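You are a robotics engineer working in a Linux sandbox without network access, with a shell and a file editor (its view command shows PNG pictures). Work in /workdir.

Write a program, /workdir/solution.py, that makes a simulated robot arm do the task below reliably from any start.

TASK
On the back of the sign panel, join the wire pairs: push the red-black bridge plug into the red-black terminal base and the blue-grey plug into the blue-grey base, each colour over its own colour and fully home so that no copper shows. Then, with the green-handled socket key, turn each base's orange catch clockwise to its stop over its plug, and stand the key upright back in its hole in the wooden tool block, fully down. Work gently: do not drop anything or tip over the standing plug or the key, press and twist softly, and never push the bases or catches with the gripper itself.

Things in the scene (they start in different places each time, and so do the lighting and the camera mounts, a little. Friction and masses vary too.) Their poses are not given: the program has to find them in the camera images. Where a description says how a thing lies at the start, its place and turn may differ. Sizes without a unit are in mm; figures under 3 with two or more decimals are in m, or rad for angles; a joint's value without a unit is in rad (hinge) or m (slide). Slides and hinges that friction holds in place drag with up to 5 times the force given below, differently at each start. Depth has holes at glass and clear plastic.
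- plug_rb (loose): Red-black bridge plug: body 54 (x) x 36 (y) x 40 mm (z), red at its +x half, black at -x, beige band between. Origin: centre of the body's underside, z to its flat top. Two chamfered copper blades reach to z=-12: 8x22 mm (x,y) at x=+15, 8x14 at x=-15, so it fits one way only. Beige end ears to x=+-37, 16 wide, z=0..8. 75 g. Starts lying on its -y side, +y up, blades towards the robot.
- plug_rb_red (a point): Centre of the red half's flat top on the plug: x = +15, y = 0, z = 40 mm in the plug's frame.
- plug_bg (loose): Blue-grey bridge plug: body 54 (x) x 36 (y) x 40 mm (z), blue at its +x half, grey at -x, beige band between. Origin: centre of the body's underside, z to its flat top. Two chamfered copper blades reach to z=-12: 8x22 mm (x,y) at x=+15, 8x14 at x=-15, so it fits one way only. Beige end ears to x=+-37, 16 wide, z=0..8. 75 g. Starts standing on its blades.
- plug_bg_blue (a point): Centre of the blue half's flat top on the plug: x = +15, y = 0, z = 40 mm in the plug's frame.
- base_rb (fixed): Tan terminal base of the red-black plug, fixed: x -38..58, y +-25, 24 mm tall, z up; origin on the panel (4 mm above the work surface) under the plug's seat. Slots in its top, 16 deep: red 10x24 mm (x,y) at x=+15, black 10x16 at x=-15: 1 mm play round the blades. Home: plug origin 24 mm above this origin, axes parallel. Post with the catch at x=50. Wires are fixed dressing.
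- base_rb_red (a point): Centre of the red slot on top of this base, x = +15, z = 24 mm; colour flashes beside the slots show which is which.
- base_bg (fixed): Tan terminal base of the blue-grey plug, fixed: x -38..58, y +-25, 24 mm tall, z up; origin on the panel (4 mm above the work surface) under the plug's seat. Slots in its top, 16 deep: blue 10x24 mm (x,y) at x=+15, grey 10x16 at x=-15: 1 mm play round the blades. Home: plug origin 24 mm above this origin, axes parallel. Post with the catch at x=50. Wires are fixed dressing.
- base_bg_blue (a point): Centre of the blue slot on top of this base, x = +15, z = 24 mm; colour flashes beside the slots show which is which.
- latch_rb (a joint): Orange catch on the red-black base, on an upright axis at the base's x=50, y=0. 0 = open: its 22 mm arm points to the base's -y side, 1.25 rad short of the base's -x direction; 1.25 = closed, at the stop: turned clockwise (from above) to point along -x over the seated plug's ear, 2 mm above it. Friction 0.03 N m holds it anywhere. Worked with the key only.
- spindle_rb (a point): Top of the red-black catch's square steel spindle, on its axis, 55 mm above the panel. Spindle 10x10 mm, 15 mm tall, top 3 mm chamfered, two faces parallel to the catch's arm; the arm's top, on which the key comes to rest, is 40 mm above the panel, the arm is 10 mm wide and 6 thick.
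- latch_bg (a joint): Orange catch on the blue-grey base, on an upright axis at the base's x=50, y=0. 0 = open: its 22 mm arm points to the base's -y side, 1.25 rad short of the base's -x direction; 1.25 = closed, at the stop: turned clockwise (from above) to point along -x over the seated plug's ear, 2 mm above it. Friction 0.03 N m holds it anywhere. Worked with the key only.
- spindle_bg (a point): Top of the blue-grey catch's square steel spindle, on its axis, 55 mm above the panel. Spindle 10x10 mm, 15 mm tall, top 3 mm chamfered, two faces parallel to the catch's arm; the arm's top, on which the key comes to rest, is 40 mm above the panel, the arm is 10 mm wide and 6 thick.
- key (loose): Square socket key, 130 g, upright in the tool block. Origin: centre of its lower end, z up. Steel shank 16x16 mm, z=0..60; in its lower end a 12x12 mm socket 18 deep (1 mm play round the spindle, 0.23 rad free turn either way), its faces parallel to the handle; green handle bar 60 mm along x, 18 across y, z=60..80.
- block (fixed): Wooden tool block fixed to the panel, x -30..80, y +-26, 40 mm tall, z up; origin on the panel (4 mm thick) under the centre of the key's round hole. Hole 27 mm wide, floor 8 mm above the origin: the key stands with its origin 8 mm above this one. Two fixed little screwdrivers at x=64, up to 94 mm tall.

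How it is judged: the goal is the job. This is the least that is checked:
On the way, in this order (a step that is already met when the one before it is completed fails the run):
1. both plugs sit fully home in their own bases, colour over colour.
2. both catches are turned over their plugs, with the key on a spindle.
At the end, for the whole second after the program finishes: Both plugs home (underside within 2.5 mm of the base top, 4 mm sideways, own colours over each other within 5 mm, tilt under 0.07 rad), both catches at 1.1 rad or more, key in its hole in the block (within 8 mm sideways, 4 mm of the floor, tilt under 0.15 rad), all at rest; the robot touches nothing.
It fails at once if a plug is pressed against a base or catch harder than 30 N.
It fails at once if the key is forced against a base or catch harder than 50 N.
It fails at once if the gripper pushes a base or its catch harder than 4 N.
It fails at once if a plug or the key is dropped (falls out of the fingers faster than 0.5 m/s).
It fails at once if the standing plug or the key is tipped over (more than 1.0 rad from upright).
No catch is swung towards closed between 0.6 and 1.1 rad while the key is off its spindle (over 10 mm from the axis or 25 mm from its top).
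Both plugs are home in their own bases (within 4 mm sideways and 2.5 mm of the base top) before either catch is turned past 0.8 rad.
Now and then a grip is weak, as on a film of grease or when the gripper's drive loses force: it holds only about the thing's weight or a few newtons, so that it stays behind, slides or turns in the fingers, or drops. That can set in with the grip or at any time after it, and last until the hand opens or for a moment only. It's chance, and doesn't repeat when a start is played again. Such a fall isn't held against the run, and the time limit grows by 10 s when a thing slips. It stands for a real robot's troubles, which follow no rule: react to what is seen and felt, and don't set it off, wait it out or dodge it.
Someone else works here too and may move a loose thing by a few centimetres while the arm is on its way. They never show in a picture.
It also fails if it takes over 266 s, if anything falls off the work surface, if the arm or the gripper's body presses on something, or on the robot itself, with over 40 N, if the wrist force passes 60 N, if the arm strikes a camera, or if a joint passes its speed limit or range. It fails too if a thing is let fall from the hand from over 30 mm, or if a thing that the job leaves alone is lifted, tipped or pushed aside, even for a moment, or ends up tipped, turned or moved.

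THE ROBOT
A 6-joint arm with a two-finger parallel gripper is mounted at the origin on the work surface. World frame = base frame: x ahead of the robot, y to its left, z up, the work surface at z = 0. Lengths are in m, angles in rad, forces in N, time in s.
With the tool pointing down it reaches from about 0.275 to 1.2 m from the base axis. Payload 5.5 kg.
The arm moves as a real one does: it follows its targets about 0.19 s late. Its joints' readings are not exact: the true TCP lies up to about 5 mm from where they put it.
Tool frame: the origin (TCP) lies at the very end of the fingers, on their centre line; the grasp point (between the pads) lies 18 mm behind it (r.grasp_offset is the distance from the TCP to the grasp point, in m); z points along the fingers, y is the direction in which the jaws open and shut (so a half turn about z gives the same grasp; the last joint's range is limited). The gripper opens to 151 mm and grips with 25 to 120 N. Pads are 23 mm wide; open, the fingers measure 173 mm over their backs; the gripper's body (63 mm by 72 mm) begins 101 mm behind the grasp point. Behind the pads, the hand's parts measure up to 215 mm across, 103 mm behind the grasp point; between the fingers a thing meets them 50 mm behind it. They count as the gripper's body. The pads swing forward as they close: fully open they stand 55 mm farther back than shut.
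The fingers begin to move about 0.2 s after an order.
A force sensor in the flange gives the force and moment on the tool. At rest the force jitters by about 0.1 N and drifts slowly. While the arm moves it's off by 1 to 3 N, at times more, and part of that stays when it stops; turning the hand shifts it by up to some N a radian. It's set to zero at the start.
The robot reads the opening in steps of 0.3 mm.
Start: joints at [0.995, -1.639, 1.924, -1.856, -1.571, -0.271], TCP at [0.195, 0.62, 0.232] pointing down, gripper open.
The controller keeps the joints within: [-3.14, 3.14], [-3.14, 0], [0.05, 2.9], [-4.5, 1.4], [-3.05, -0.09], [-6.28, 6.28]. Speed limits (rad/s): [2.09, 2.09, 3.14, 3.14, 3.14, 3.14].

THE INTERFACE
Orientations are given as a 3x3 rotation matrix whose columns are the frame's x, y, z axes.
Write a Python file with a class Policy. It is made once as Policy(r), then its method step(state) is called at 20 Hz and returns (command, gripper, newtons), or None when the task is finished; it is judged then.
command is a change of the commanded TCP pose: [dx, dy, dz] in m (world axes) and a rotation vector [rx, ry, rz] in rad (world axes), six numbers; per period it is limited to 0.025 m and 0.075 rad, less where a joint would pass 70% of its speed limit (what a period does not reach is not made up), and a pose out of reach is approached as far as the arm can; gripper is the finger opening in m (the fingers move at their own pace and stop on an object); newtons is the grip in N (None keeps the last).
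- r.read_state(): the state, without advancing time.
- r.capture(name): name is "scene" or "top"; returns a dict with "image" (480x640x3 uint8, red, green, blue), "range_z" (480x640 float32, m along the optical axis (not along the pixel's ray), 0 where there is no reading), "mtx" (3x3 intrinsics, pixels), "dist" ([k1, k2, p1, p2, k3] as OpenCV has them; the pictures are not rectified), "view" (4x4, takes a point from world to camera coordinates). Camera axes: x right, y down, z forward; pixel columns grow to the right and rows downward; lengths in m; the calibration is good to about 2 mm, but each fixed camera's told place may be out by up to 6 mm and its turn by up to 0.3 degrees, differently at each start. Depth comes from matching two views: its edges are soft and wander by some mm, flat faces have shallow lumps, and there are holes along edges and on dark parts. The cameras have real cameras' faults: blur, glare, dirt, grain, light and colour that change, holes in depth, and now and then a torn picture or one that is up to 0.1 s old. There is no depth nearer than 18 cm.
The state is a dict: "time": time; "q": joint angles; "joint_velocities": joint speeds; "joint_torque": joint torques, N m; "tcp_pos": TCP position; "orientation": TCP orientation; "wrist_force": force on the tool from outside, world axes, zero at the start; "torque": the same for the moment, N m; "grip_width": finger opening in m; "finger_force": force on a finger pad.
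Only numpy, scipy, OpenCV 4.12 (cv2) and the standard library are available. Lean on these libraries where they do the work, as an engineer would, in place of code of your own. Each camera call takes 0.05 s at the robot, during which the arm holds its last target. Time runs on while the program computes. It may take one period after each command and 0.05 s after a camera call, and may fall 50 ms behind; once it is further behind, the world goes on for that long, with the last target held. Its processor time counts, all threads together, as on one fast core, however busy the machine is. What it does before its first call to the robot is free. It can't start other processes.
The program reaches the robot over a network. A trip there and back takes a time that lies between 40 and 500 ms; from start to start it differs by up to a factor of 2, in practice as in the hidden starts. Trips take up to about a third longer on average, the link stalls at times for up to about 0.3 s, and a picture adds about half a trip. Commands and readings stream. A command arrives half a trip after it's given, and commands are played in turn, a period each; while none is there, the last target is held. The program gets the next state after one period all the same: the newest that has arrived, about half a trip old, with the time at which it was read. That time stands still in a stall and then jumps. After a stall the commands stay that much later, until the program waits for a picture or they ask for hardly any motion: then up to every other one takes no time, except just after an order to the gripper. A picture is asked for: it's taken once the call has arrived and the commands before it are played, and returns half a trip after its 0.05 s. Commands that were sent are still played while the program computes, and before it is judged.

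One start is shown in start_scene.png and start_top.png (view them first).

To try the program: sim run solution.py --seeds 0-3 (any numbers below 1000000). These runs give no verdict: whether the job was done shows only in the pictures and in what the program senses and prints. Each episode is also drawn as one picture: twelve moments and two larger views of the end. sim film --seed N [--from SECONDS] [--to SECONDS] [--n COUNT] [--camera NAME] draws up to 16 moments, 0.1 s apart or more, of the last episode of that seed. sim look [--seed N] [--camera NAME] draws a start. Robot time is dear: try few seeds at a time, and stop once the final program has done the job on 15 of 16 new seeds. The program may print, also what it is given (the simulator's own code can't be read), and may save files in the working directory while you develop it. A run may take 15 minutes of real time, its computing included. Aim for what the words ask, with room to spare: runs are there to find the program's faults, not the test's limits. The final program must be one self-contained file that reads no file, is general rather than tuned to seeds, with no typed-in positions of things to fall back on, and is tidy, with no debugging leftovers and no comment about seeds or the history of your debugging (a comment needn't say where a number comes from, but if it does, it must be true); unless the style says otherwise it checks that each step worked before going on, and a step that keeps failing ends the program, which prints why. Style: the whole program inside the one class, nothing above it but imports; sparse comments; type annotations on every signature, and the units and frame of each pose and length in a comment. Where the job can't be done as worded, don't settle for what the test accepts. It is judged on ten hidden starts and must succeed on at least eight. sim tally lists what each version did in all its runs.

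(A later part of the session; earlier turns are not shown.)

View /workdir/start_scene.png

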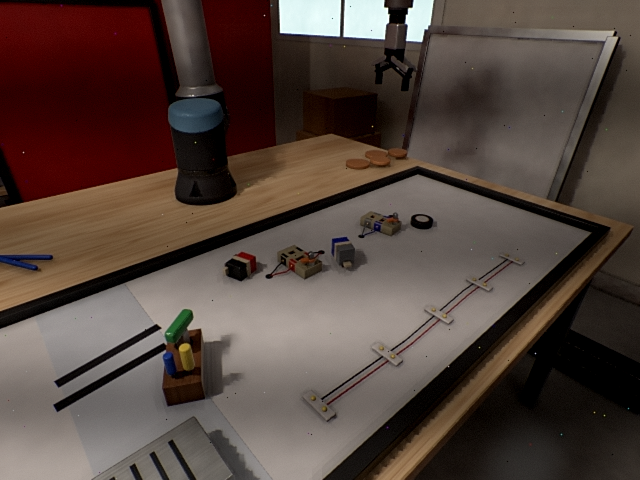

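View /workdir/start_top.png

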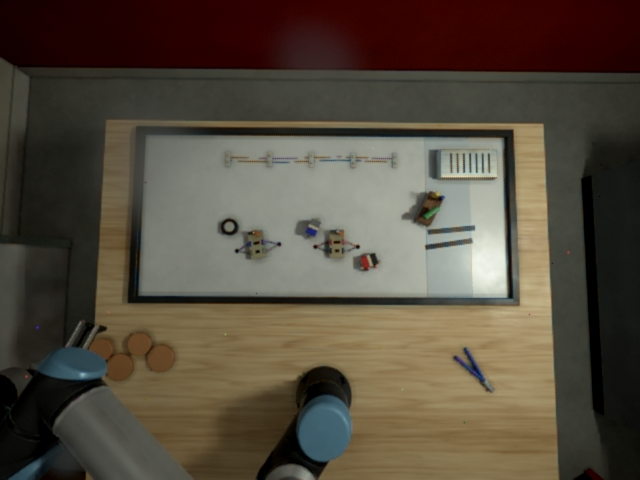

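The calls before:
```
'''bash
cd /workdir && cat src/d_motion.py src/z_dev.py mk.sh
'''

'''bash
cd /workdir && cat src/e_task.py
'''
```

```text
    # ---------------------------------------------------------------- motion

    def tcp(self) -> np.ndarray:
        # Measured TCP pose: m, arm frame.
        out = np.eye(4)
        out[:3, :3], out[:3, 3] = self.state["orientation"], self.state["tcp_pos"]
        return out

    def hand(self) -> np.ndarray:
        # Commanded TCP pose: m, world frame.
        return self.nudged(self.target, self.offset)

    def tick(self) -> Generator:
        """Let one period pass, minding the load."""
        yield
        if self.held and self.state["finger_force"] < 0.8 * self.GRIP:
            self.weak = True
        if self.held and self.state["grip_width"] < 0.008:
            name, self.held = self.held, None
            self.lost.add(name)
            raise RuntimeError(f"{name} slipped out of the fingers")

    def settle(self) -> Generator:
        """Wait for the arm to arrive; if it comes to rest elsewhere, that is where its target is."""
        began, marks = self.state["time"], [self.tcp()]
        while True:
            yield from self.tick()
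            now, pose = self.state["time"], self.tcp()
            if (np.linalg.norm((pose - self.target)[:3, 3]) < 0.0004 and np.abs(pose - marks[-1]).max() < 0.001
                    and np.linalg.norm((pose - marks[-1])[:3, 3]) < 0.00015
                    and np.linalg.norm(self.turn_between(pose, self.target)) < 0.002):
                return
            marks.append(pose)
            resting = len(marks) > 12 and np.abs(pose - marks[-12]).max() < 0.0002
            if now > began + (1.5 if resting else 4):
                self.target = self.sent = pose
                return

    def swivel(self, start: np.ndarray, end: np.ndarray) -> tuple[np.ndarray, float]:
        # The turn between two tool poses as a swing of the tool's axis (rad, parent axes) and a twist (rad).
        axis = np.cross(start[:3, 2], end[:3, 2])
        swing = axis / (np.linalg.norm(axis) + 1e-12) * np.arctan2(np.linalg.norm(axis), start[:3, 2] @ end[:3, 2])
        rest = self.nudged(start, turn=swing)[:3, :3].T @ end[:3, :3]
        return swing, float(np.arctan2(rest[1, 0], rest[0, 0]))

    def glide(self, goal: np.ndarray, height: float = 0.0, speed: float = 0.45) -> Generator:
        """Move the TCP to a world pose (m), crossing no lower than `height` (m, world z); speed: m/s."""
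        start = self.hand()
        swing, twist = self.swivel(start, goal)
        way = goal[:3, 3] - start[:3, 3]
        rise = max(height, start[2, 3], goal[2, 3]) - start[2, 3]
        shifts = np.array([[0, 0, rise], [way[0], way[1], 0], [0, 0, way[2] - rise]])
        lengths = np.linalg.norm(shifts, axis=1)
        lengths[1] = max(lengths[1], np.linalg.norm(way * (1, 1, 0) - self.WRIST * (goal - start)[:3, 2]))
        times = np.maximum(1.5 * lengths / speed, np.sqrt(6 * lengths / 1.2))
        times[1] = max(times[1], 1.5 * np.hypot(np.linalg.norm(swing), twist) / 1.35)
        overlap = 0.15 * np.minimum(times[[0, 2]], times[1])
        begins = np.cumsum([0, times[0] - overlap[0], times[1] - overlap[1]])
        for t in self.PERIOD * np.arange(1, (begins + times).max() / self.PERIOD + 1.001):
            done = np.clip((t - begins) / (times + 1e-9), 0, 1)
            done = done * done * (3 - 2 * done)
            self.target = (self.nudged(start, done @ shifts - self.offset, done[1] * swing)
                           @ self.pose(rotvec=(0, 0, done[1] * twist)))
            yield from self.tick()

    def move(self, goal: np.ndarray, height: float = 0.0, speed: float = 0.45) -> Generator:
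        # goal: TCP pose, m, world frame; height: m, world z; speed: m/s.
        for _ in range(3):
            yield from self.glide(goal, height, speed)
            yield from self.settle()
            if np.abs(self.hand() - goal).max() < 0.001:
                return
            height = 0.0
        raise RuntimeError("the arm does not reach its goal")

    def obstacles(self, but: str | None) -> np.ndarray:
        # Points: m, world frame.
        return np.vstack([self.clutter] + [self.surface(name, pose) for name, pose in self.poses.items()
                                           if name not in (but, "hand")])

    def travel(self, goal: np.ndarray) -> Generator:
        """Move the TCP to a world pose (m) over the top of whatever lies on the way."""
        start, points = self.hand(), self.obstacles(self.held)
        way, spots = (goal - start)[:2, 3], points[:, :2] - start[:2, 3]
        along = np.clip(spots @ way / (way @ way + 1e-9), 0, 1)
        near = np.linalg.norm(spots - along[:, None] * way, axis=1) < 0.085
        load = np.array([[0.012, 0, 0], [-0.012, 0, 0]])
        if self.held:
            load = np.vstack([load, self.outline(self.held, self.in_hand)])
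        swing, twist = self.swivel(start, goal)
        hang = max(-(load @ (self.pose(rotvec=k * swing) @ start @ self.pose(rotvec=(0, 0, k * twist)))[2, :3]).min()
                   for k in np.linspace(0, 1, 5))
        yield from self.move(goal, points[near, 2].max(initial=0.02) + hang + 0.016)

    def lift(self, height: float, speed: float = 0.12) -> Generator:
        # height: m along world z; speed: m/s.
        yield from self.glide(self.nudged(self.hand(), (0, 0, height)), speed=speed)

    def fingers(self, opening: float) -> Generator:
        """Order an opening (m) and wait until the fingers reach it or stop on something."""
        self.opening = opening
        began, widths = self.state["time"], []
        while abs(self.state["grip_width"] - opening) > 0.0007:
            yield from self.tick()
            widths.append((self.state["time"], self.state["grip_width"]))
            now = widths[-1][0]
            recent = [width for time, width in widths if time > now - 0.22]
            stopped = len(set(widths[-4:])) == 4 and np.ptp(recent) < 0.0004
            if stopped and (abs(widths[-1][1] - widths[0][1]) > 0.002 or now > began + 1.0) or now > began + 4:
                return

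    def squeeze(self, width: float) -> Generator:
        """Close on something `width` (m) wide, taking the last few mm slowly."""
        for opening in np.r_[np.linspace(self.opening, width + 0.006, 4), width + np.linspace(0.005, -0.005, 11)]:
            self.opening = opening
            yield from self.tick()
        began = self.state["time"]
        yield from self.fingers(0.0)
        while self.state["finger_force"] < 0.9 * self.GRIP and self.state["time"] < began + 1.2:
            yield from self.tick()

    def tare(self) -> Generator:
        forces = []
        for _ in range(4):
            yield from self.tick()
            forces.append(self.state["wrist_force"])
        self.zero, self.sag = np.mean(forces, 0), self.state["tcp_pos"] - self.target[:3, 3]

    def force(self) -> np.ndarray:
        # N, world axes, since the last tare.
        return self.state["wrist_force"] - self.zero

    def give_way(self) -> np.ndarray:
        # One period's sideways step (m, world axes) along the force felt.
        push = self.force() * (1, 1, 0)
        size = np.linalg.norm(push) + 1e-9
        return push / size * min(max(size - 0.8, 0) * 6e-6, 8e-5)

    def lower(self, depth: float, free: tuple[float, float] = (0, 0), lead: float = LEAD) -> Generator:
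        """Feel the way down, at most by `depth` (m); returns the way made (m) and whether it ended firmly.

        The target runs at most `lead` (m) ahead of the arm, which bounds the force whatever the link's
        delay. Only between the `free` depths (m), where nothing can be met, is the pace higher.
        """
        top, trail, onset = self.target[2, 3], [], 0.0
        while True:
            now, push = self.state["time"], self.force()[2]
            sunk, made = top - self.target[2, 3], top - self.state["tcp_pos"][2]
            if free[0] < made and sunk < free[1] - 1e-5 and np.linalg.norm(self.force()) < 2.5:
                sink = min(0.001, free[1] - sunk)
            else:
                sink = min(np.clip(made + lead - sunk, 0, 0.00015), (10 - push) * 3e-6 if push > 4 else 1)
            self.target = self.nudged(self.target, self.give_way() - (0, 0, sink))
            yield from self.tick()
            trail.append((now, made, push))
            onset = onset if push > 2.5 else made
            earlier = [(level, force) for time, level, force in trail if time < now - 0.8]
            stopped = earlier and min(push, earlier[-1][1]) > 4 and made - earlier[-1][0] < 0.00008
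            if stopped or len(trail) > 60 and made - trail[-60][1] < 0.0001:
                return made, made - onset < 0.002
            # Moving on against a steady push for longer than a chamfer lasts, the fingers are sliding.
            if made > depth or made - onset > 0.0035:
                return made, False

    def relax(self, periods: int) -> Generator:
        """Let the target follow the arm, which takes the load off whatever the hand is pressing on."""
        for _ in range(periods):
            self.target = self.nudged(self.target, 0.8 * (self.state["tcp_pos"] - self.sag - self.target[:3, 3]))
            yield from self.tick()

    def twist(self, expected: float, doubt: float) -> Generator:
        """Turn the held key clockwise to a stop `expected` +- `doubt` (rad) away; True if it was felt."""
        start, sent, trail, felt = self.target, 0.0, [], False
        while not felt:
            made = -self.turn_between(start, self.tcp())[2]
            if made > expected + doubt + 0.1 or self.state["grip_width"] > self.held_width + 0.004:
                break
            trail.append((made, self.state["torque"][2]))
            sliding = [torque for angle, torque in trail if made - 0.07 < angle < made - 0.02]
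            felt = (made > expected - doubt - 0.15 and len(sliding) > 2
                    and np.mean([torque for _, torque in trail[-3:]]) > np.median(sliding) + 0.028)
            step = np.clip(0.1 * (expected - doubt - sent), 0.002, min(0.004 + 0.1 * sent, 0.02))
            step = step if sent - made < 12 * step + 0.005 or step > 0.002 else 0
            sent += step
            self.float_turn(-step)
            yield from self.tick()
        self.say("twist", made, felt, np.median([t for _, t in trail[-25:]]) - trail[0][1], trail[-1][1] - trail[0][1])  # DEV
        for _ in range(12):
            self.float_turn((sent - made + self.SOCKET_PLAY) / 12)
            yield from self.tick()
        return felt

    def float_turn(self, angle: float) -> None:
        """Turn about the held key's own upright axis by `angle` (rad), following sideways pushes."""
        pivot = (self.target @ self.in_hand)[:3, 3]
        drift = ((self.tcp() @ self.in_hand)[:3, 3] - self.sag - pivot) * (1, 1, 0)
        self.target = self.nudged(self.target, 0.5 * drift, (0, 0, angle), pivot)


    def say(self, *a):
        np.set_printoptions(precision=3, suppress=True, linewidth=200)
        a = [round(float(x), 3) if isinstance(x, (float, np.floating)) else {k: round(v, 3) if isinstance(v, float) else v for k, v in x.items()} if isinstance(x, dict) else x for x in a]
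        print("%.1f" % self.state.get("time", 0), *a)


_Base = Policy; LIMIT = 262; INJECT = []
class Policy(_Base):
    def __init__(self, r):
        super().__init__(r); self.log = []; self.shots = []
    def photo(self, camera):
        raw = self.r.capture(camera)
        self.shots.append(dict(camera=camera, raw=raw, state=self.state, target=self.target, offset=self.offset.copy(), held=self.held, in_hand=self.in_hand, poses=dict(self.poses), fix=dict(self.camera_fix)))
        return self.develop(camera, raw)
    def dump(self):
        import pickle, os
        d = self.shots[0]['raw']['view']
        f = '/workdir/e/r_%d.pkl' % (abs(d[:3, 3]).sum() * 1e5 % 1e5)
        pickle.dump((self.log, self.shots), open(f, 'wb')); print(f)
    def step(self, state):
        try:
            out = super().step(state)
        except Exception:
            import traceback; print(traceback.format_exc()); out = None
        if out is not None and INJECT and self.held == INJECT[0][0]:
            self.ht = getattr(self, 'ht', 0) + 1
            if self.ht > INJECT[0][1]:
                out = (out[0], self.held_width + 0.006, out[2])
                if self.ht > INJECT[0][1] + 9: print('INJECTED drop', INJECT.pop(0), state['time']); self.ht = 0
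        g, names = self.script, []
        while g is not None: names.append(g.__name__); g = g.gi_yieldfrom
        self.log.append(dict(state, target=self.target, what='/'.join(n for n in names[1:] if n != 'tick'), zero=getattr(self, 'zero', 0)))
        if out is None or state["time"] > LIMIT: self.dump(); return None
        return out
cd /workdir
cat src/a_head.py src/b_models.py src/c_vision.py src/d_motion.py src/e_task.py src/z_dev.py > dev.py
cat src/a_head.py src/b_models.py src/c_vision.py src/d_motion.py src/e_task.py | grep -v '# DEV$' > solution.py
```

```text
    # ---------------------------------------------------------------- grasps

    def grasps(self, name: str) -> list[tuple[np.ndarray, float, float]]:
        # TCP pose (m, body frame), width (m) and penalty of each way to hold a body.
        # Rows: the body's axis along which the jaws close, the hand's lean from the body's z towards the
        # remaining axis (rad), the finger tips' place on that axis and on z (mm), width (mm), penalty.
        if name == "key":
            rows = [(1, 0, 0, 60, 18, 0), (1, 0.6, -3, 62, 18, 2), (0, 0.79, 2.5, 65, 60, 3), (0, 1.57, -4, 70, 60, 3)]
        else:
            rows = [(1, 0, 0, 17, 36, 0), (0, 0, 0, 21, 54, 2), (0, 0.79, -4, 25, 54, 2), (0, 0.62, -3, 24, 54, 2.5),
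                    (0, 0.96, -5, 26, 54, 2.5), (1, 0.93, -2, 22, 36, 3), (0, 1.57, -8, 25, 54, 3),
                    (0, 2.36, -4, 9, 74, 3)]
        out, axes = [], np.eye(3)
        for axis, lean, across, z, width, penalty in rows:
            for side, flip in itertools.product((1, -1) if lean else (1,), (1, -1)):
                forward = -side * np.sin(lean) * axes[1 - axis] - np.cos(lean) * axes[2]
                tips = (side * across * axes[1 - axis] + z * axes[2]) / 1000
                jaw = flip * axes[axis]
                pose = self.pose(tips + forward * self.pad_retreat(width / 1000))
                pose[:3, :3] = np.c_[np.cross(jaw, forward), jaw, forward]
                out.append((pose, width / 1000, penalty))
        return out

    def clearance(self, hand: np.ndarray, width: float, points: np.ndarray) -> float:
        """Least distance (m) from the hand, at a world pose (m) and opening (m), to the points (m, world)."""
        wrist = hand[:3, 3] - self.WRIST * hand[:3, 2]
        if hand[2, 2] > -0.5 or np.hypot(*wrist[:2]) < 0.32 or np.linalg.norm(wrist - self.scene_eye) < 0.3:
            return -1.0
        local = self.carry(np.linalg.inv(hand), points[np.abs(points - hand[:3, 3]).max(1) < 0.2])
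        parts = self.hand_model(width)
        lowest = min(self.carry(hand, part["corners"])[:, 2].min() for part in parts) - self.PANEL_Z
        return min(lowest, *((np.abs(local @ part["normals"].T - part["middles"]) - part["widths"]).max(1).min(initial=1)
                             for part in parts))

    def plan(self, name: str, goals: list[np.ndarray], limit: float = 9.0) -> tuple | None:
        """The best grasp that suits both the body's pose and one of its goals (m, world frame).

        Returns the grasp (m, body frame), its width (m), the opening to come with (m) and the goal.
        """
        points, best, choice = self.obstacles(name), np.inf, None
        for grasp, width, penalty in self.grasps(name):
            hand = self.poses[name] @ grasp
            if penalty > limit or hand[2, 2] > -0.5:
                continue
            room, play = max((min(self.clearance(hand, width + 2 * play, points), 0.8 * play), play)
                             for play in (0.013, 0.009, 0.006))
            first = self.swivel(self.hand(), hand)[1]
            for goal in goals if room > 0.002 else []:
                second = self.swivel(hand, goal @ grasp)[1]
                wound = abs(self.state["q"][5] + first + second)
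                cost = penalty + 0.3 * (abs(first) + abs(second)) + 0.15 * wound + 9 * (wound > 4.5) - 400 * room
                if cost - 4 < best and (goal @ grasp)[2, 2] < -0.5:
                    space = self.clearance(goal @ grasp, width + 0.005, points)
                    cost -= 400 * min(space, 0.01)
                    if space > 0.001 and cost < best:
                        best, choice = cost, (grasp, width, width + 2 * play, goal)
        return choice

    # ---------------------------------------------------------------- looking

    def leaning(self) -> bool:
        return bool(self.target[2, 2] > -0.9)

    def look(self, both: bool = False) -> list[dict]:
        """Take pictures, and note where the hand and its load should be; an upright hand blocks the top view."""
        views = [self.photo(camera) for camera in ("scene", "top")[:1 + (both or self.leaning())]]
        self.models["hand"] = self.hand_model(self.state["grip_width"] + (0.002 if self.held else 0))
        self.poses["hand"] = self.hand()
        if self.held:
            self.poses[self.held] = self.hand() @ self.in_hand
        return views

    def sight_pads(self, views: list[dict]) -> None:
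        """Measure the level part of the offset between the arm frame and the world frame here."""
        hand = self.hand()

        def place(x: np.ndarray) -> dict[str, np.ndarray]:
            return dict(hand=self.nudged(hand, (x[0], x[1], 0)))
        x, misfit = min((self.fit(views, place, (0.006, 0.006), guess=guess[:2])
                         for guess in [np.zeros(3), *self.square(np.zeros(3), 0.004)]), key=lambda item: item[1])
        self.say("pads", x * 1000, misfit)  # DEV
        if misfit < self.MISFIT:
            self.offset = self.offset + (*x, 0)
            self.poses["hand"] = self.hand()

    def sight_load(self, views: list[dict], height_error: float, thorough: bool = False) -> None:
        """Measure where the held body is and how it sits in the hand.

        One camera can't tell distance, so unless the body has slipped its height is taken as known
        to `height_error` (m).
        """
        name, hand = self.held, self.hand()

        # x: shift of the hand (m, world frame); shift along x and z (m) and turn about y (rad) in the tool frame.
        def seated(x: np.ndarray) -> np.ndarray:
            return self.nudged(self.in_hand, (x[3], 0, x[4]), (0, x[5], 0), np.array([0, 0, -0.012]))

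        def place(x: np.ndarray) -> dict[str, np.ndarray]:
            return {"hand": self.nudged(hand, x[:3]), name: self.nudged(hand, x[:3]) @ seated(x)}

        def best(guesses: list, spread: tuple, **options: Any) -> tuple[np.ndarray, float]:
            rough = [self.fit(views, place, spread, (2.0, 1.4, 1.4, 1.0), guess=guess, **options) for guess in guesses]
            return self.fit(views, place, spread, (1.0, 0.7, 0.7, 0.7), guess=min(rough, key=lambda item: item[1])[0],
                            **options)
        rises = np.array([(place(1e-4 * unit)[name] - place(0 * unit)[name])[2, 3] for unit in np.eye(6)]) / 1e-4
        shifts = [np.zeros(3), *(self.square(np.zeros(3), 0.0035) if thorough else [])]
        x, misfit = best([np.r_[shift, 0, 0, 0] for shift in shifts],
                         (0.004, 0.004, 2 * height_error, 0.0015, 0.0015, 0.008), pinned=rises / height_error)
        self.say("load pin ", x * 1000, misfit)  # DEV
        slips = [(0, 0, 0), (0, 0.007, 0), (0, -0.007, 0)]
        if misfit > 0.22 or self.weak:
            slips += [(0, 0.014, 0), *((0, 0.003, turn) for turn in (-0.9, -0.4, 0.4, 0.9))]
        loose, loose_misfit = best([np.r_[x[:3], slip] for slip in slips],
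                                   (0.004, 0.004, height_error, 0.003, 0.008, 0.15))
        self.say("load free", loose * 1000, loose_misfit)  # DEV
        if min(misfit, loose_misfit) > self.MISFIT:
            raise RuntimeError(f"can't make out {name} in the hand")
        if loose_misfit < misfit - 0.015 and (np.hypot(loose[3], loose[4]) > 0.003 or abs(loose[5]) > 0.06):
            x, self.weak = loose, True
            self.say("SLIPPED")  # DEV
        self.offset, self.in_hand = self.offset + x[:3], seated(x)

    def still_there(self, name: str, views: list[dict]) -> bool:
        """Check that a loose body lies where it was last seen; if not, follow it."""
        old = self.poses[name]
        pose, misfit = self.fit_resting(views, name, old, 0.001 if name == "key" else 0.01)
        self.say("check", name, (pose - old)[:3, 3] * 1000, self.turn_between(old, pose), misfit)  # DEV
        if name != "key":
            found = self.search(views[0], self.spun(name, old), self.square(old[:3, 3], 0.07))
            other, other_misfit = self.best_fit(views, name, found, 2)
            self.say("other", name, (other - old)[:3, 3] * 1000, self.turn_between(old, other), other_misfit)  # DEV
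            if other_misfit < misfit - 0.01:
                pose, misfit = other, other_misfit
        if misfit > self.MISFIT:
            self.lost.add(name)
            raise RuntimeError(f"{name} is not where it was")
        if np.linalg.norm((pose - old)[:3, 3]) < 0.003 and np.linalg.norm(self.turn_between(old, pose)) < 0.08:
            return True
        self.poses[name] = pose
        return False

    def rise_above(self, name: str, seat: np.ndarray, heights: tuple[float, ...]) -> float:
        """How far (m) a body is seen above a seat (world pose, m), trying from each height (m); inf if it isn't there."""
        def place(x: np.ndarray) -> dict[str, np.ndarray]:
            return {name: self.nudged(seat, x[:3], x[3:])}
        views = self.look()
        x, misfit = min((self.fit(views, place, (0.0007, 0.0007, 0.01, 0.04, 0.04, 0.04), guess=(0, 0, height, 0, 0, 0))
                         for height in heights), key=lambda item: item[1])
        self.say("rise", name, x * 1000, misfit)  # DEV
        return x[2] if misfit < self.MISFIT and np.hypot(x[3], x[4]) < 0.1 else np.inf

    def catch_angle(self, pair: str, views: list[dict]) -> float:
        """The catch's angle (rad from open) that best explains the pictures."""
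        name, misfits = "base_" + pair, {}
        for angle in np.linspace(0, self.CATCH_TRAVEL, 11):
            self.models[name] = self.base_model(*self.COLOURS[pair], angle)
            misfits[angle] = self.fit_resting(views, name, self.poses[name], blurs=(0.7,))[1]
        self.say("catch", np.array(list(misfits.values())))  # DEV
        angle = min(misfits, key=misfits.get)
        self.models[name] = self.base_model(*self.COLOURS[pair], angle)
        return angle

    def rests(self, name: str) -> list[np.ndarray]:
        # The ways a body can rest on a level surface, as poses (m) over a point of that surface:
        # on either side, standing, propped on either end, upside down.
        end = (0.94, -0.34) if name == "key" else (0.95, 0.3)
        downs = np.array([(0, -1, 0), (0, 1, 0), (0, 0, -1), (end[0], 0, end[1]), (-end[0], 0, end[1]), (0, 0, 1)])
        turns = [self.pose(rotvec=Rotation.align_vectors([[0, 0, -1]], [down])[0].as_rotvec()) for down in downs]
        return [self.nudged(turn, (0, 0, -self.outline(name, turn)[:, 2].min())) for turn in turns]

    def seats(self, name: str) -> list[np.ndarray]:
        # World poses (m) of the places made for a body; the first is where it belongs in the end.
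        if name == "key":
            return [self.poses["block"] @ self.pose((0, 0, 0.008))] + [
                self.poses["base_" + pair] @ self.pose((0.05, 0, 0.04)) for pair in self.COLOURS]
        return [self.poses[name.replace("plug", "base")] @ self.pose((0, 0, 0.024))]

    def relocate(self, name: str, views: list[dict]) -> None:
        """Find a body that may have fallen anywhere, in any attitude; views: scene, then top."""
        def settle_in(start: np.ndarray, blurs: tuple, spread: tuple) -> tuple[np.ndarray, float]:
            middle = self.outline(name, start).mean(0)
            x, misfit = self.fit(views, lambda x: {name: self.nudged(start, x[:3], x[3:], middle)}, spread, blurs)
            return self.nudged(start, x[:3], x[3:], middle), misfit
        self.poses.pop(name, None)
        region, top = self.panel_corners(), views[1]
        found = []
        for rest in self.rests(name):
            drawings = self.spun(name, self.pose(region.mean(0)) @ rest)
            found += self.search(top, drawings, region + rest[:3, 3])[:3]
        starts = []
        for _, pose in sorted(found, key=lambda item: item[0])[:5]:
            pose = self.search(top, [{name: pose}], self.square(pose[:3, 3], 0.015))[0][1]
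            ray = top["eye"][:3, 3] - pose[:3, 3]
            starts += [self.nudged(pose, ray * lift / ray[2]) for lift in (0, 0.012, 0.024)]
        for seat in self.seats(name):
            starts += ([drawing[name] for drawing in self.spun(name, seat, 12)[:6]] if name == "key"
                       else [seat, self.nudged(seat, (0, 0, 0.012))])
        level, free = (0.01, 0.01, 0.0003, 0.003, 0.003, 0.3), (0.01, 0.01, 0.006, 0.2, 0.2, 0.3)
        rough = sorted((settle_in(start, (2.0, 2.0, 1.4, 1.0), level) for start in starts), key=lambda item: item[1])
        flat, leaning = (min((settle_in(pose, (2.0, 1.4, 1.4, 1.0, 0.7, 0.7, 0.7), spread) for pose, _ in rough[:4]),
                             key=lambda item: item[1]) for spread in (level, free))
        pose, misfit = leaning if leaning[1] < flat[1] - 0.015 else flat
        self.say("relocated", name, pose[:3].ravel(), flat[1], leaning[1])  # DEV
        self.poses[name] = pose
        if misfit > self.MISFIT:
            raise RuntimeError(f"can't find {name}")
        self.lost.discard(name)

    # ---------------------------------------------------------------- handling

    def free_spot(self, near: np.ndarray, room: float, but: str | None = None) -> np.ndarray:
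        # The point of the panel (m, world frame) nearest to `near` with `room` (m) to spare all round.
        (x0, x1), (y0, y1) = self.WORKSPACE
        grid = np.mgrid[x0 + 0.13:x1 - 0.08:0.01, y0 + 0.15:y1 - 0.15:0.01].reshape(2, -1).T
        space = KDTree(self.obstacles(but)[::3, :2]).query(grid, distance_upper_bound=room)[0]
        cost = np.linalg.norm(grid - near[:2], axis=1) - 20 * np.minimum(space, room)
        return np.r_[grid[cost.argmin()], self.PANEL_Z]

    def touch_panel(self) -> Generator:
        """Find the height offset between the arm frame and the world frame with the finger tips."""
        middle = np.mean([pose[:3, 3] for name, pose in self.poses.items() if name[:4] in ("plug", "base")], 0)
        self.opening, gap = 0.02, 0.007
        hand = self.hand()
        hand[:3, 3] = self.free_spot(middle, 0.09) + (0, 0, gap - self.pad_retreat(self.opening))
        yield from self.travel(self.nudged(hand, (0, 0, 0.008)))
        yield from self.fingers(self.opening)
        yield from self.move(hand, speed=0.04)
        yield from self.tare()
        made, firm = yield from self.lower(2 * gap)
        self.say("touch", (made - gap) * 1000, self.force())  # DEV
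        yield from self.lift(0.015)
        if not firm or made < 0.0003:
            raise RuntimeError("the panel is not felt where it is seen")
        self.upright_offset = made - gap

    def grip(self, name: str, grasp: np.ndarray, width: float) -> Generator:
        """Come down to a grasp (TCP pose: m, body frame) and close on the body's `width` (m)."""
        hand, opening = self.poses[name] @ grasp, self.opening
        yield from self.move(hand, speed=0.08)
        yield from self.tare()
        for _ in range(3):
            yield from self.squeeze(width)
            self.say("gripped", self.state["grip_width"], self.state["finger_force"], self.force())  # DEV
            fits = abs(self.state["grip_width"] - width + 0.002) < 0.004
            if fits and self.state["finger_force"] > 0.85 * self.GRIP:
                self.held, self.held_width, self.weak = name, self.state["grip_width"], False
                yield from self.relax(2)
                self.in_hand = np.linalg.inv(self.nudged(hand, (0, 0, (self.hand() - hand)[2, 3]))) @ self.poses[name]
                return
            yield from self.fingers(opening)
            if not fits:
                break
        self.lost.add(name)
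        raise RuntimeError(f"the fingers get no proper hold of {name}")

    def pick(self, name: str, goals: list[np.ndarray], limit: float = 9.0) -> Generator:
        """Grip and raise a body so that it can go to one of the goals (m, world frame); returns that goal."""
        self.offset = np.r_[self.offset[:2], self.upright_offset]
        for _ in range(5):
            choice = self.plan(name, goals, limit)
            if choice is None:
                return None
            grasp, width, self.opening, goal = choice
            hand = self.poses[name] @ grasp
            near = [other for other in self.unseated - {name}
                    if np.linalg.norm((self.poses[other] - hand)[:3, 3]) < 0.15]
            top = max(self.outline(body, self.poses[body])[:, 2].max() for body in [name, *near])
            yield from self.travel(self.nudged(hand, (0, 0, top + 0.022 - hand[2, 3])))
            yield from self.fingers(self.opening)
            views = self.look()
            self.sight_pads(views)
            if all([self.still_there(body, views) for body in [name, *near]]):
                yield from self.grip(name, grasp, width)
                yield from self.lift(0.04)
                return goal
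        raise RuntimeError(f"{name} keeps moving")

    def hand_for(self, pose: np.ndarray, height: float = 0.0) -> np.ndarray:
        # TCP pose that puts the held body `height` (m) above a pose; m, world frame.
        return self.nudged(pose, (0, 0, height)) @ np.linalg.inv(self.in_hand)

    def hold_at(self, pose: np.ndarray) -> None:
        # Take the held body to be at the height of this world pose (m), as a contact has just shown.
        body = self.hand() @ self.in_hand
        self.in_hand = np.linalg.inv(self.hand()) @ self.nudged(body, (0, 0, (pose - body)[2, 3]))

    def insert(self, seat: np.ndarray, depth: float, free: tuple[float, float] = (0, 0)) -> Generator:
        """Lower the held body, by sight and feel, into a seat (world pose, m) whose mouth lies `depth` (m) higher.

        free: depths (m) below the mouth between which nothing can be met.
        """
        name, gap = self.held, 0.0025
        yield from self.travel(self.hand_for(seat, depth + 0.026))
        self.sight_load(self.look(), 0.002 if self.leaning() else 0.0004, True)
        if self.clearance(self.hand_for(seat), self.held_width + 0.002, self.obstacles(name)) < 0.001:
            raise RuntimeError(f"{name} sits too badly in the hand")
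        yield from self.move(self.hand_for(seat, depth + 0.006), speed=0.06)
        self.sight_load(self.look(), 0.0004)
        # The camera is least sure along its line of sight, so that is where later tries go.
        sight = (self.scene_eye - seat[:3, 3]) * (1, 1, 0)
        for aside in (0, 0, 0.0025, -0.0025):
            aim = self.nudged(seat, aside * sight / np.linalg.norm(sight))
            yield from self.move(self.hand_for(aim, depth + gap), speed=0.03)
            yield from self.tare()
            before = self.target  # DEV
            made, firm = yield from self.lower(gap + depth + 0.0035, (0, 0) if self.weak else tuple(gap + np.array(free)))
            self.say("lowered", (made - gap - depth) * 1000, firm, (self.target - before)[:2, 3] * 1000, self.force(), self.weak)  # DEV
            yield from self.relax(4)
            seated = abs(made - gap - depth) < 0.003
            if not firm or self.weak:
                self.weak = True
                seated = self.rise_above(name, seat, (0, depth / 2, depth)) < depth / 3
            if seated:
                self.hold_at(seat)
                return
            if made < gap + 0.007 or not firm:
                self.hold_at(self.nudged(seat, (0, 0, depth)))
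            yield from self.lift(max(depth + 0.005 - (self.hand() @ self.in_hand - seat)[2, 3], 0.004), 0.03)
            yield from self.settle()
            self.sight_load(self.look(), 0.0003, True)
        raise RuntimeError(f"{name} does not go in")

    def let_go(self, pose: np.ndarray) -> Generator:
        # pose: where the held body now rests; m, world frame.
        name, self.held = self.held, None
        self.poses[name] = pose
        room = self.clearance(self.hand(), self.held_width + 0.018, self.obstacles(name))
        yield from self.fingers(self.held_width + (0.018 if room > 0.005 else 0.0048))

    def set_down(self, pose: np.ndarray, margin: float) -> Generator:
        """Lay the held body on the panel at a world pose (m), feeling for it over the last `margin` (m)."""
        name = self.held
        yield from self.travel(self.hand_for(pose, margin))
        yield from self.tare()
        yield from self.lower(margin + 0.005, lead=1.6 * self.LEAD)
        yield from self.relax(6)
        yield from self.let_go(pose)
        yield from self.lift(0.06)
        self.lost.add(name)

    def handy_rests(self, name: str) -> list[np.ndarray]:
        # World poses (m) on a free spot: lying with the lower end more or less towards the robot, or a plug standing.
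        spot = self.free_spot(self.poses[name][:3, 3], 0.11, name)
        outward, rests = np.arctan2(spot[1], spot[0]), self.rests(name)
        yaws = [(side * np.pi / 2 + yaw, rest) for side, rest in zip((1, -1), rests) for yaw in (0, 0.7, -0.7, 1.3, -1.3)]
        yaws += [(k * np.pi / 2, rests[2]) for k in range(4) if name != "key"]
        return [self.pose(spot, (0, 0, outward + yaw)) @ rest for yaw, rest in yaws]

    def fetch(self, name: str, goals: list[np.ndarray], limit: float = 9.0) -> Generator:
        """Pick a body up for one of the goals (m, world frame), first laying it down better if need be."""
        for _ in range(3):
            if (yield from self.pick(name, goals, limit)) is not None:
                return
            if name == "key" and (yield from self.pick(name, self.key_poses(self.seats(name)[0], 12))) is not None:
                yield from self.stow_key()
                continue
            rest = yield from self.pick(name, self.handy_rests(name))
            if rest is None:
                break
            yield from self.set_down(rest, 0.006)
            yield from self.take_stock()
        raise RuntimeError(f"there is no way to grip {name}")

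    def key_poses(self, seat: np.ndarray, count: int) -> list[np.ndarray]:
        # The key's world pose (m) in a seat at each of `count` yaws.
        return [drawing["key"] for drawing in self.spun("key", seat, count)]

    def handiest(self, goals: list[np.ndarray], extra: float = 0.0) -> np.ndarray:
        """The world pose (m) for the held body that is easy to reach and to see, with `extra` rad still to turn."""
        points = self.obstacles(self.held)

        def cost(goal: np.ndarray) -> float:
            hand, sight = self.hand_for(goal), (self.scene_eye - goal[:3, 3])[:2]
            twist = self.swivel(self.hand(), hand)[1]
            wound = abs(self.state["q"][5] + twist + extra)
            broadside = abs(hand[:2, 1] @ sight) / np.linalg.norm(sight)
            room = min(self.clearance(hand, self.held_width + 0.006, points), 0.008)
            return abs(twist) + 0.3 * wound + 9 * (wound > 4.8) - 4 * broadside - 1000 * room
        return min(goals, key=cost)

    # ---------------------------------------------------------------- the job

    def leave_home(self, name: str, seat: np.ndarray) -> Generator:
        """Let go of a body in its seat (world pose, m), draw back and check that it is fully down."""
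        yield from self.let_go(seat)
        yield from self.lift(0.06)
        yield from self.settle()
        if abs(self.rise_above(name, seat, (0, 0.006, 0.012))) > (0.007 if name == "key" else 0.0022):
            self.lost.add(name)
            raise RuntimeError(f"{name} is not fully down")

    def is_home(self, name: str) -> bool:
        seat, pose = self.seats(name)[0], self.poses[name]
        turn = self.turn_between(seat, pose)
        return (self.held != name and np.linalg.norm((pose - seat)[:2, 3]) < 0.005 and abs((pose - seat)[2, 3]) < 0.0025
                and (pose[2, 2] > 0.99 if name == "key" else np.linalg.norm(turn) < 0.15))

    def plug_order(self) -> tuple[str, str]:
        """The standing plug goes first, unless once home it would crowd the hand leaning to the other."""
        choice = self.plan("plug_rb", self.seats("plug_rb"))
        if choice is not None:
            self.models["hand"] = self.hand_model(choice[2])
            hand = KDTree(self.surface("hand", self.poses["plug_rb"] @ choice[0]))
            now, then = (hand.query(self.surface("plug_bg", pose))[0].min()
                         for pose in (self.poses["plug_bg"], self.seats("plug_bg")[0]))
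            if then < min(now, 0.03):
                return "rb", "bg"
        return "bg", "rb"

    def seat_plug(self, pair: str) -> Generator:
        name = "plug_" + pair
        seat = self.seats(name)[0]
        if not self.is_home(name):
            yield from self.fetch(name, [seat])
            yield from self.insert(seat, 0.012)
            yield from self.leave_home(name, seat)
        self.unseated.discard(name)

    def stow_key(self) -> Generator:
        seat = self.handiest(self.key_poses(self.seats("key")[0], 12))
        yield from self.insert(seat, 0.032, (0.003, 0.029))
        yield from self.leave_home("key", seat)

    def return_key(self) -> Generator:
        if not self.is_home("key"):
            if not self.held:
                yield from self.fetch("key", self.key_poses(self.seats("key")[0], 12))
            yield from self.stow_key()

    def close_catch(self, pair: str) -> Generator:
        start = self.catches[pair]
        if start >= self.CATCH_TRAVEL:
            return
        spindle = self.poses["base_" + pair] @ self.pose((0.05, 0, 0.04), (0, 0, self.CATCH_TRAVEL - start))
        if not self.held:
            yield from self.fetch("key", self.key_poses(spindle, 4), 0)
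        seat = self.handiest(self.key_poses(spindle, 4), 1.5)
        yield from self.insert(seat, 0.015, (0.005, 0.012))
        if self.weak:
            yield from self.regrip_key(seat)
        yield from self.lift(0.001, 0.01)
        yield from self.settle()
        self.catches[pair] = None
        felt = yield from self.twist(self.CATCH_TRAVEL - start + self.SOCKET_PLAY + 0.04, 0.2 if start else 0.07)
        yield from self.settle()
        if self.weak:
            yield from self.regrip_key(self.hand() @ self.in_hand @ self.pose((0, 0, -0.001)))
        yield from self.lift(0.045, 0.08)
        yield from self.settle()
        if self.catch_angle(pair, self.look()) < 0.95 or not felt:
            raise RuntimeError(f"the {'-'.join(self.COLOURS[pair])} catch has not reached its stop")
        self.catches[pair] = self.CATCH_TRAVEL

    def regrip_key(self, seat: np.ndarray) -> Generator:
        """Take a fresh hold of the key while a spindle holds it up at this world pose (m)."""
        yield from self.let_go(seat)
        grasp, width, _ = min(self.grasps("key"), key=lambda item: np.abs(seat @ item[0] - self.hand()).sum())
        yield from self.grip("key", grasp, width)

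    def take_stock(self) -> Generator:
        """Draw the arm out of both cameras' way, and look for whatever is lost or in doubt."""
        if not self.lost and None not in self.catches.values():
            return
        yield from self.lift(0.05)
        hand = self.hand()
        aside = self.nudged(hand, turn=self.swivel(hand, self.pose(rotvec=(np.pi, 0, 0)))[0])
        aside[:3, 3] = self.ASIDE * np.array([1, 1 if hand[1, 3] > 0 else -1, 1])
        yield from self.move(aside)
        views = self.look(both=True)
        for name in sorted(self.lost):
            self.relocate(name, views)
        for pair, angle in self.catches.items():
            if angle is None:
                self.catches[pair] = self.catch_angle(pair, views)

    def recover(self) -> Generator:
        """Get back to a known state: the hand empty and everything located."""
        yield from self.settle()
        if self.held:
            yield from self.lift(0.03, 0.06)
        if self.held == "key":
            yield from self.stow_key()
        elif self.held:
            body = self.hand() @ self.in_hand
            spot = self.free_spot(body[:3, 3], 0.09, self.held)
            rests = [self.pose(spot, (0, 0, yaw)) @ rest for rest in self.rests(self.held)[:3]
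                     for yaw in np.linspace(0, 2 * np.pi, 12, endpoint=False)]
            yield from self.set_down(min(rests, key=lambda rest: np.linalg.norm(self.turn_between(body, rest))
                                         + 9 * (self.hand_for(rest)[2, 2] > -0.5)), 0.02)
        yield from self.take_stock()

    def persist(self, action: Callable[..., Generator], *arguments: str) -> Generator:
        """Carry out a step; after a setback, recover and try again a few times."""
        title = " ".join([action.__name__.replace("_", " "), *arguments])
        for attempt in range(5):
            try:
                if attempt:
                    yield from self.recover()
                yield from action(*arguments)
                return
            except RuntimeError as trouble:
                print(f"{self.state['time']:.0f} s, {title}: {trouble}")
        raise RuntimeError(f"the step '{title}' keeps failing")

    def job(self) -> Generator:
        for _ in range(3):
            views = [self.photo(camera) for camera in ("scene", "top") * 2]
            if self.survey(views[::2], views[1::2]):
                break
        else:
            raise RuntimeError("can't make out the things on the panel")
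        self.scene_eye = views[0]["eye"][:3, 3]
        self.say("survey", self.misfits, {n: p[:2, 3].round(3).tolist() for n, p in self.poses.items()})  # DEV
        yield from self.persist(self.touch_panel)
        for pair in self.plug_order():
            yield from self.persist(self.seat_plug, pair)
        for pair in ("bg", "rb"):
            yield from self.persist(self.close_catch, pair)
        yield from self.persist(self.return_key)
        print(f"Done at {self.state['time']:.0f} s")
```

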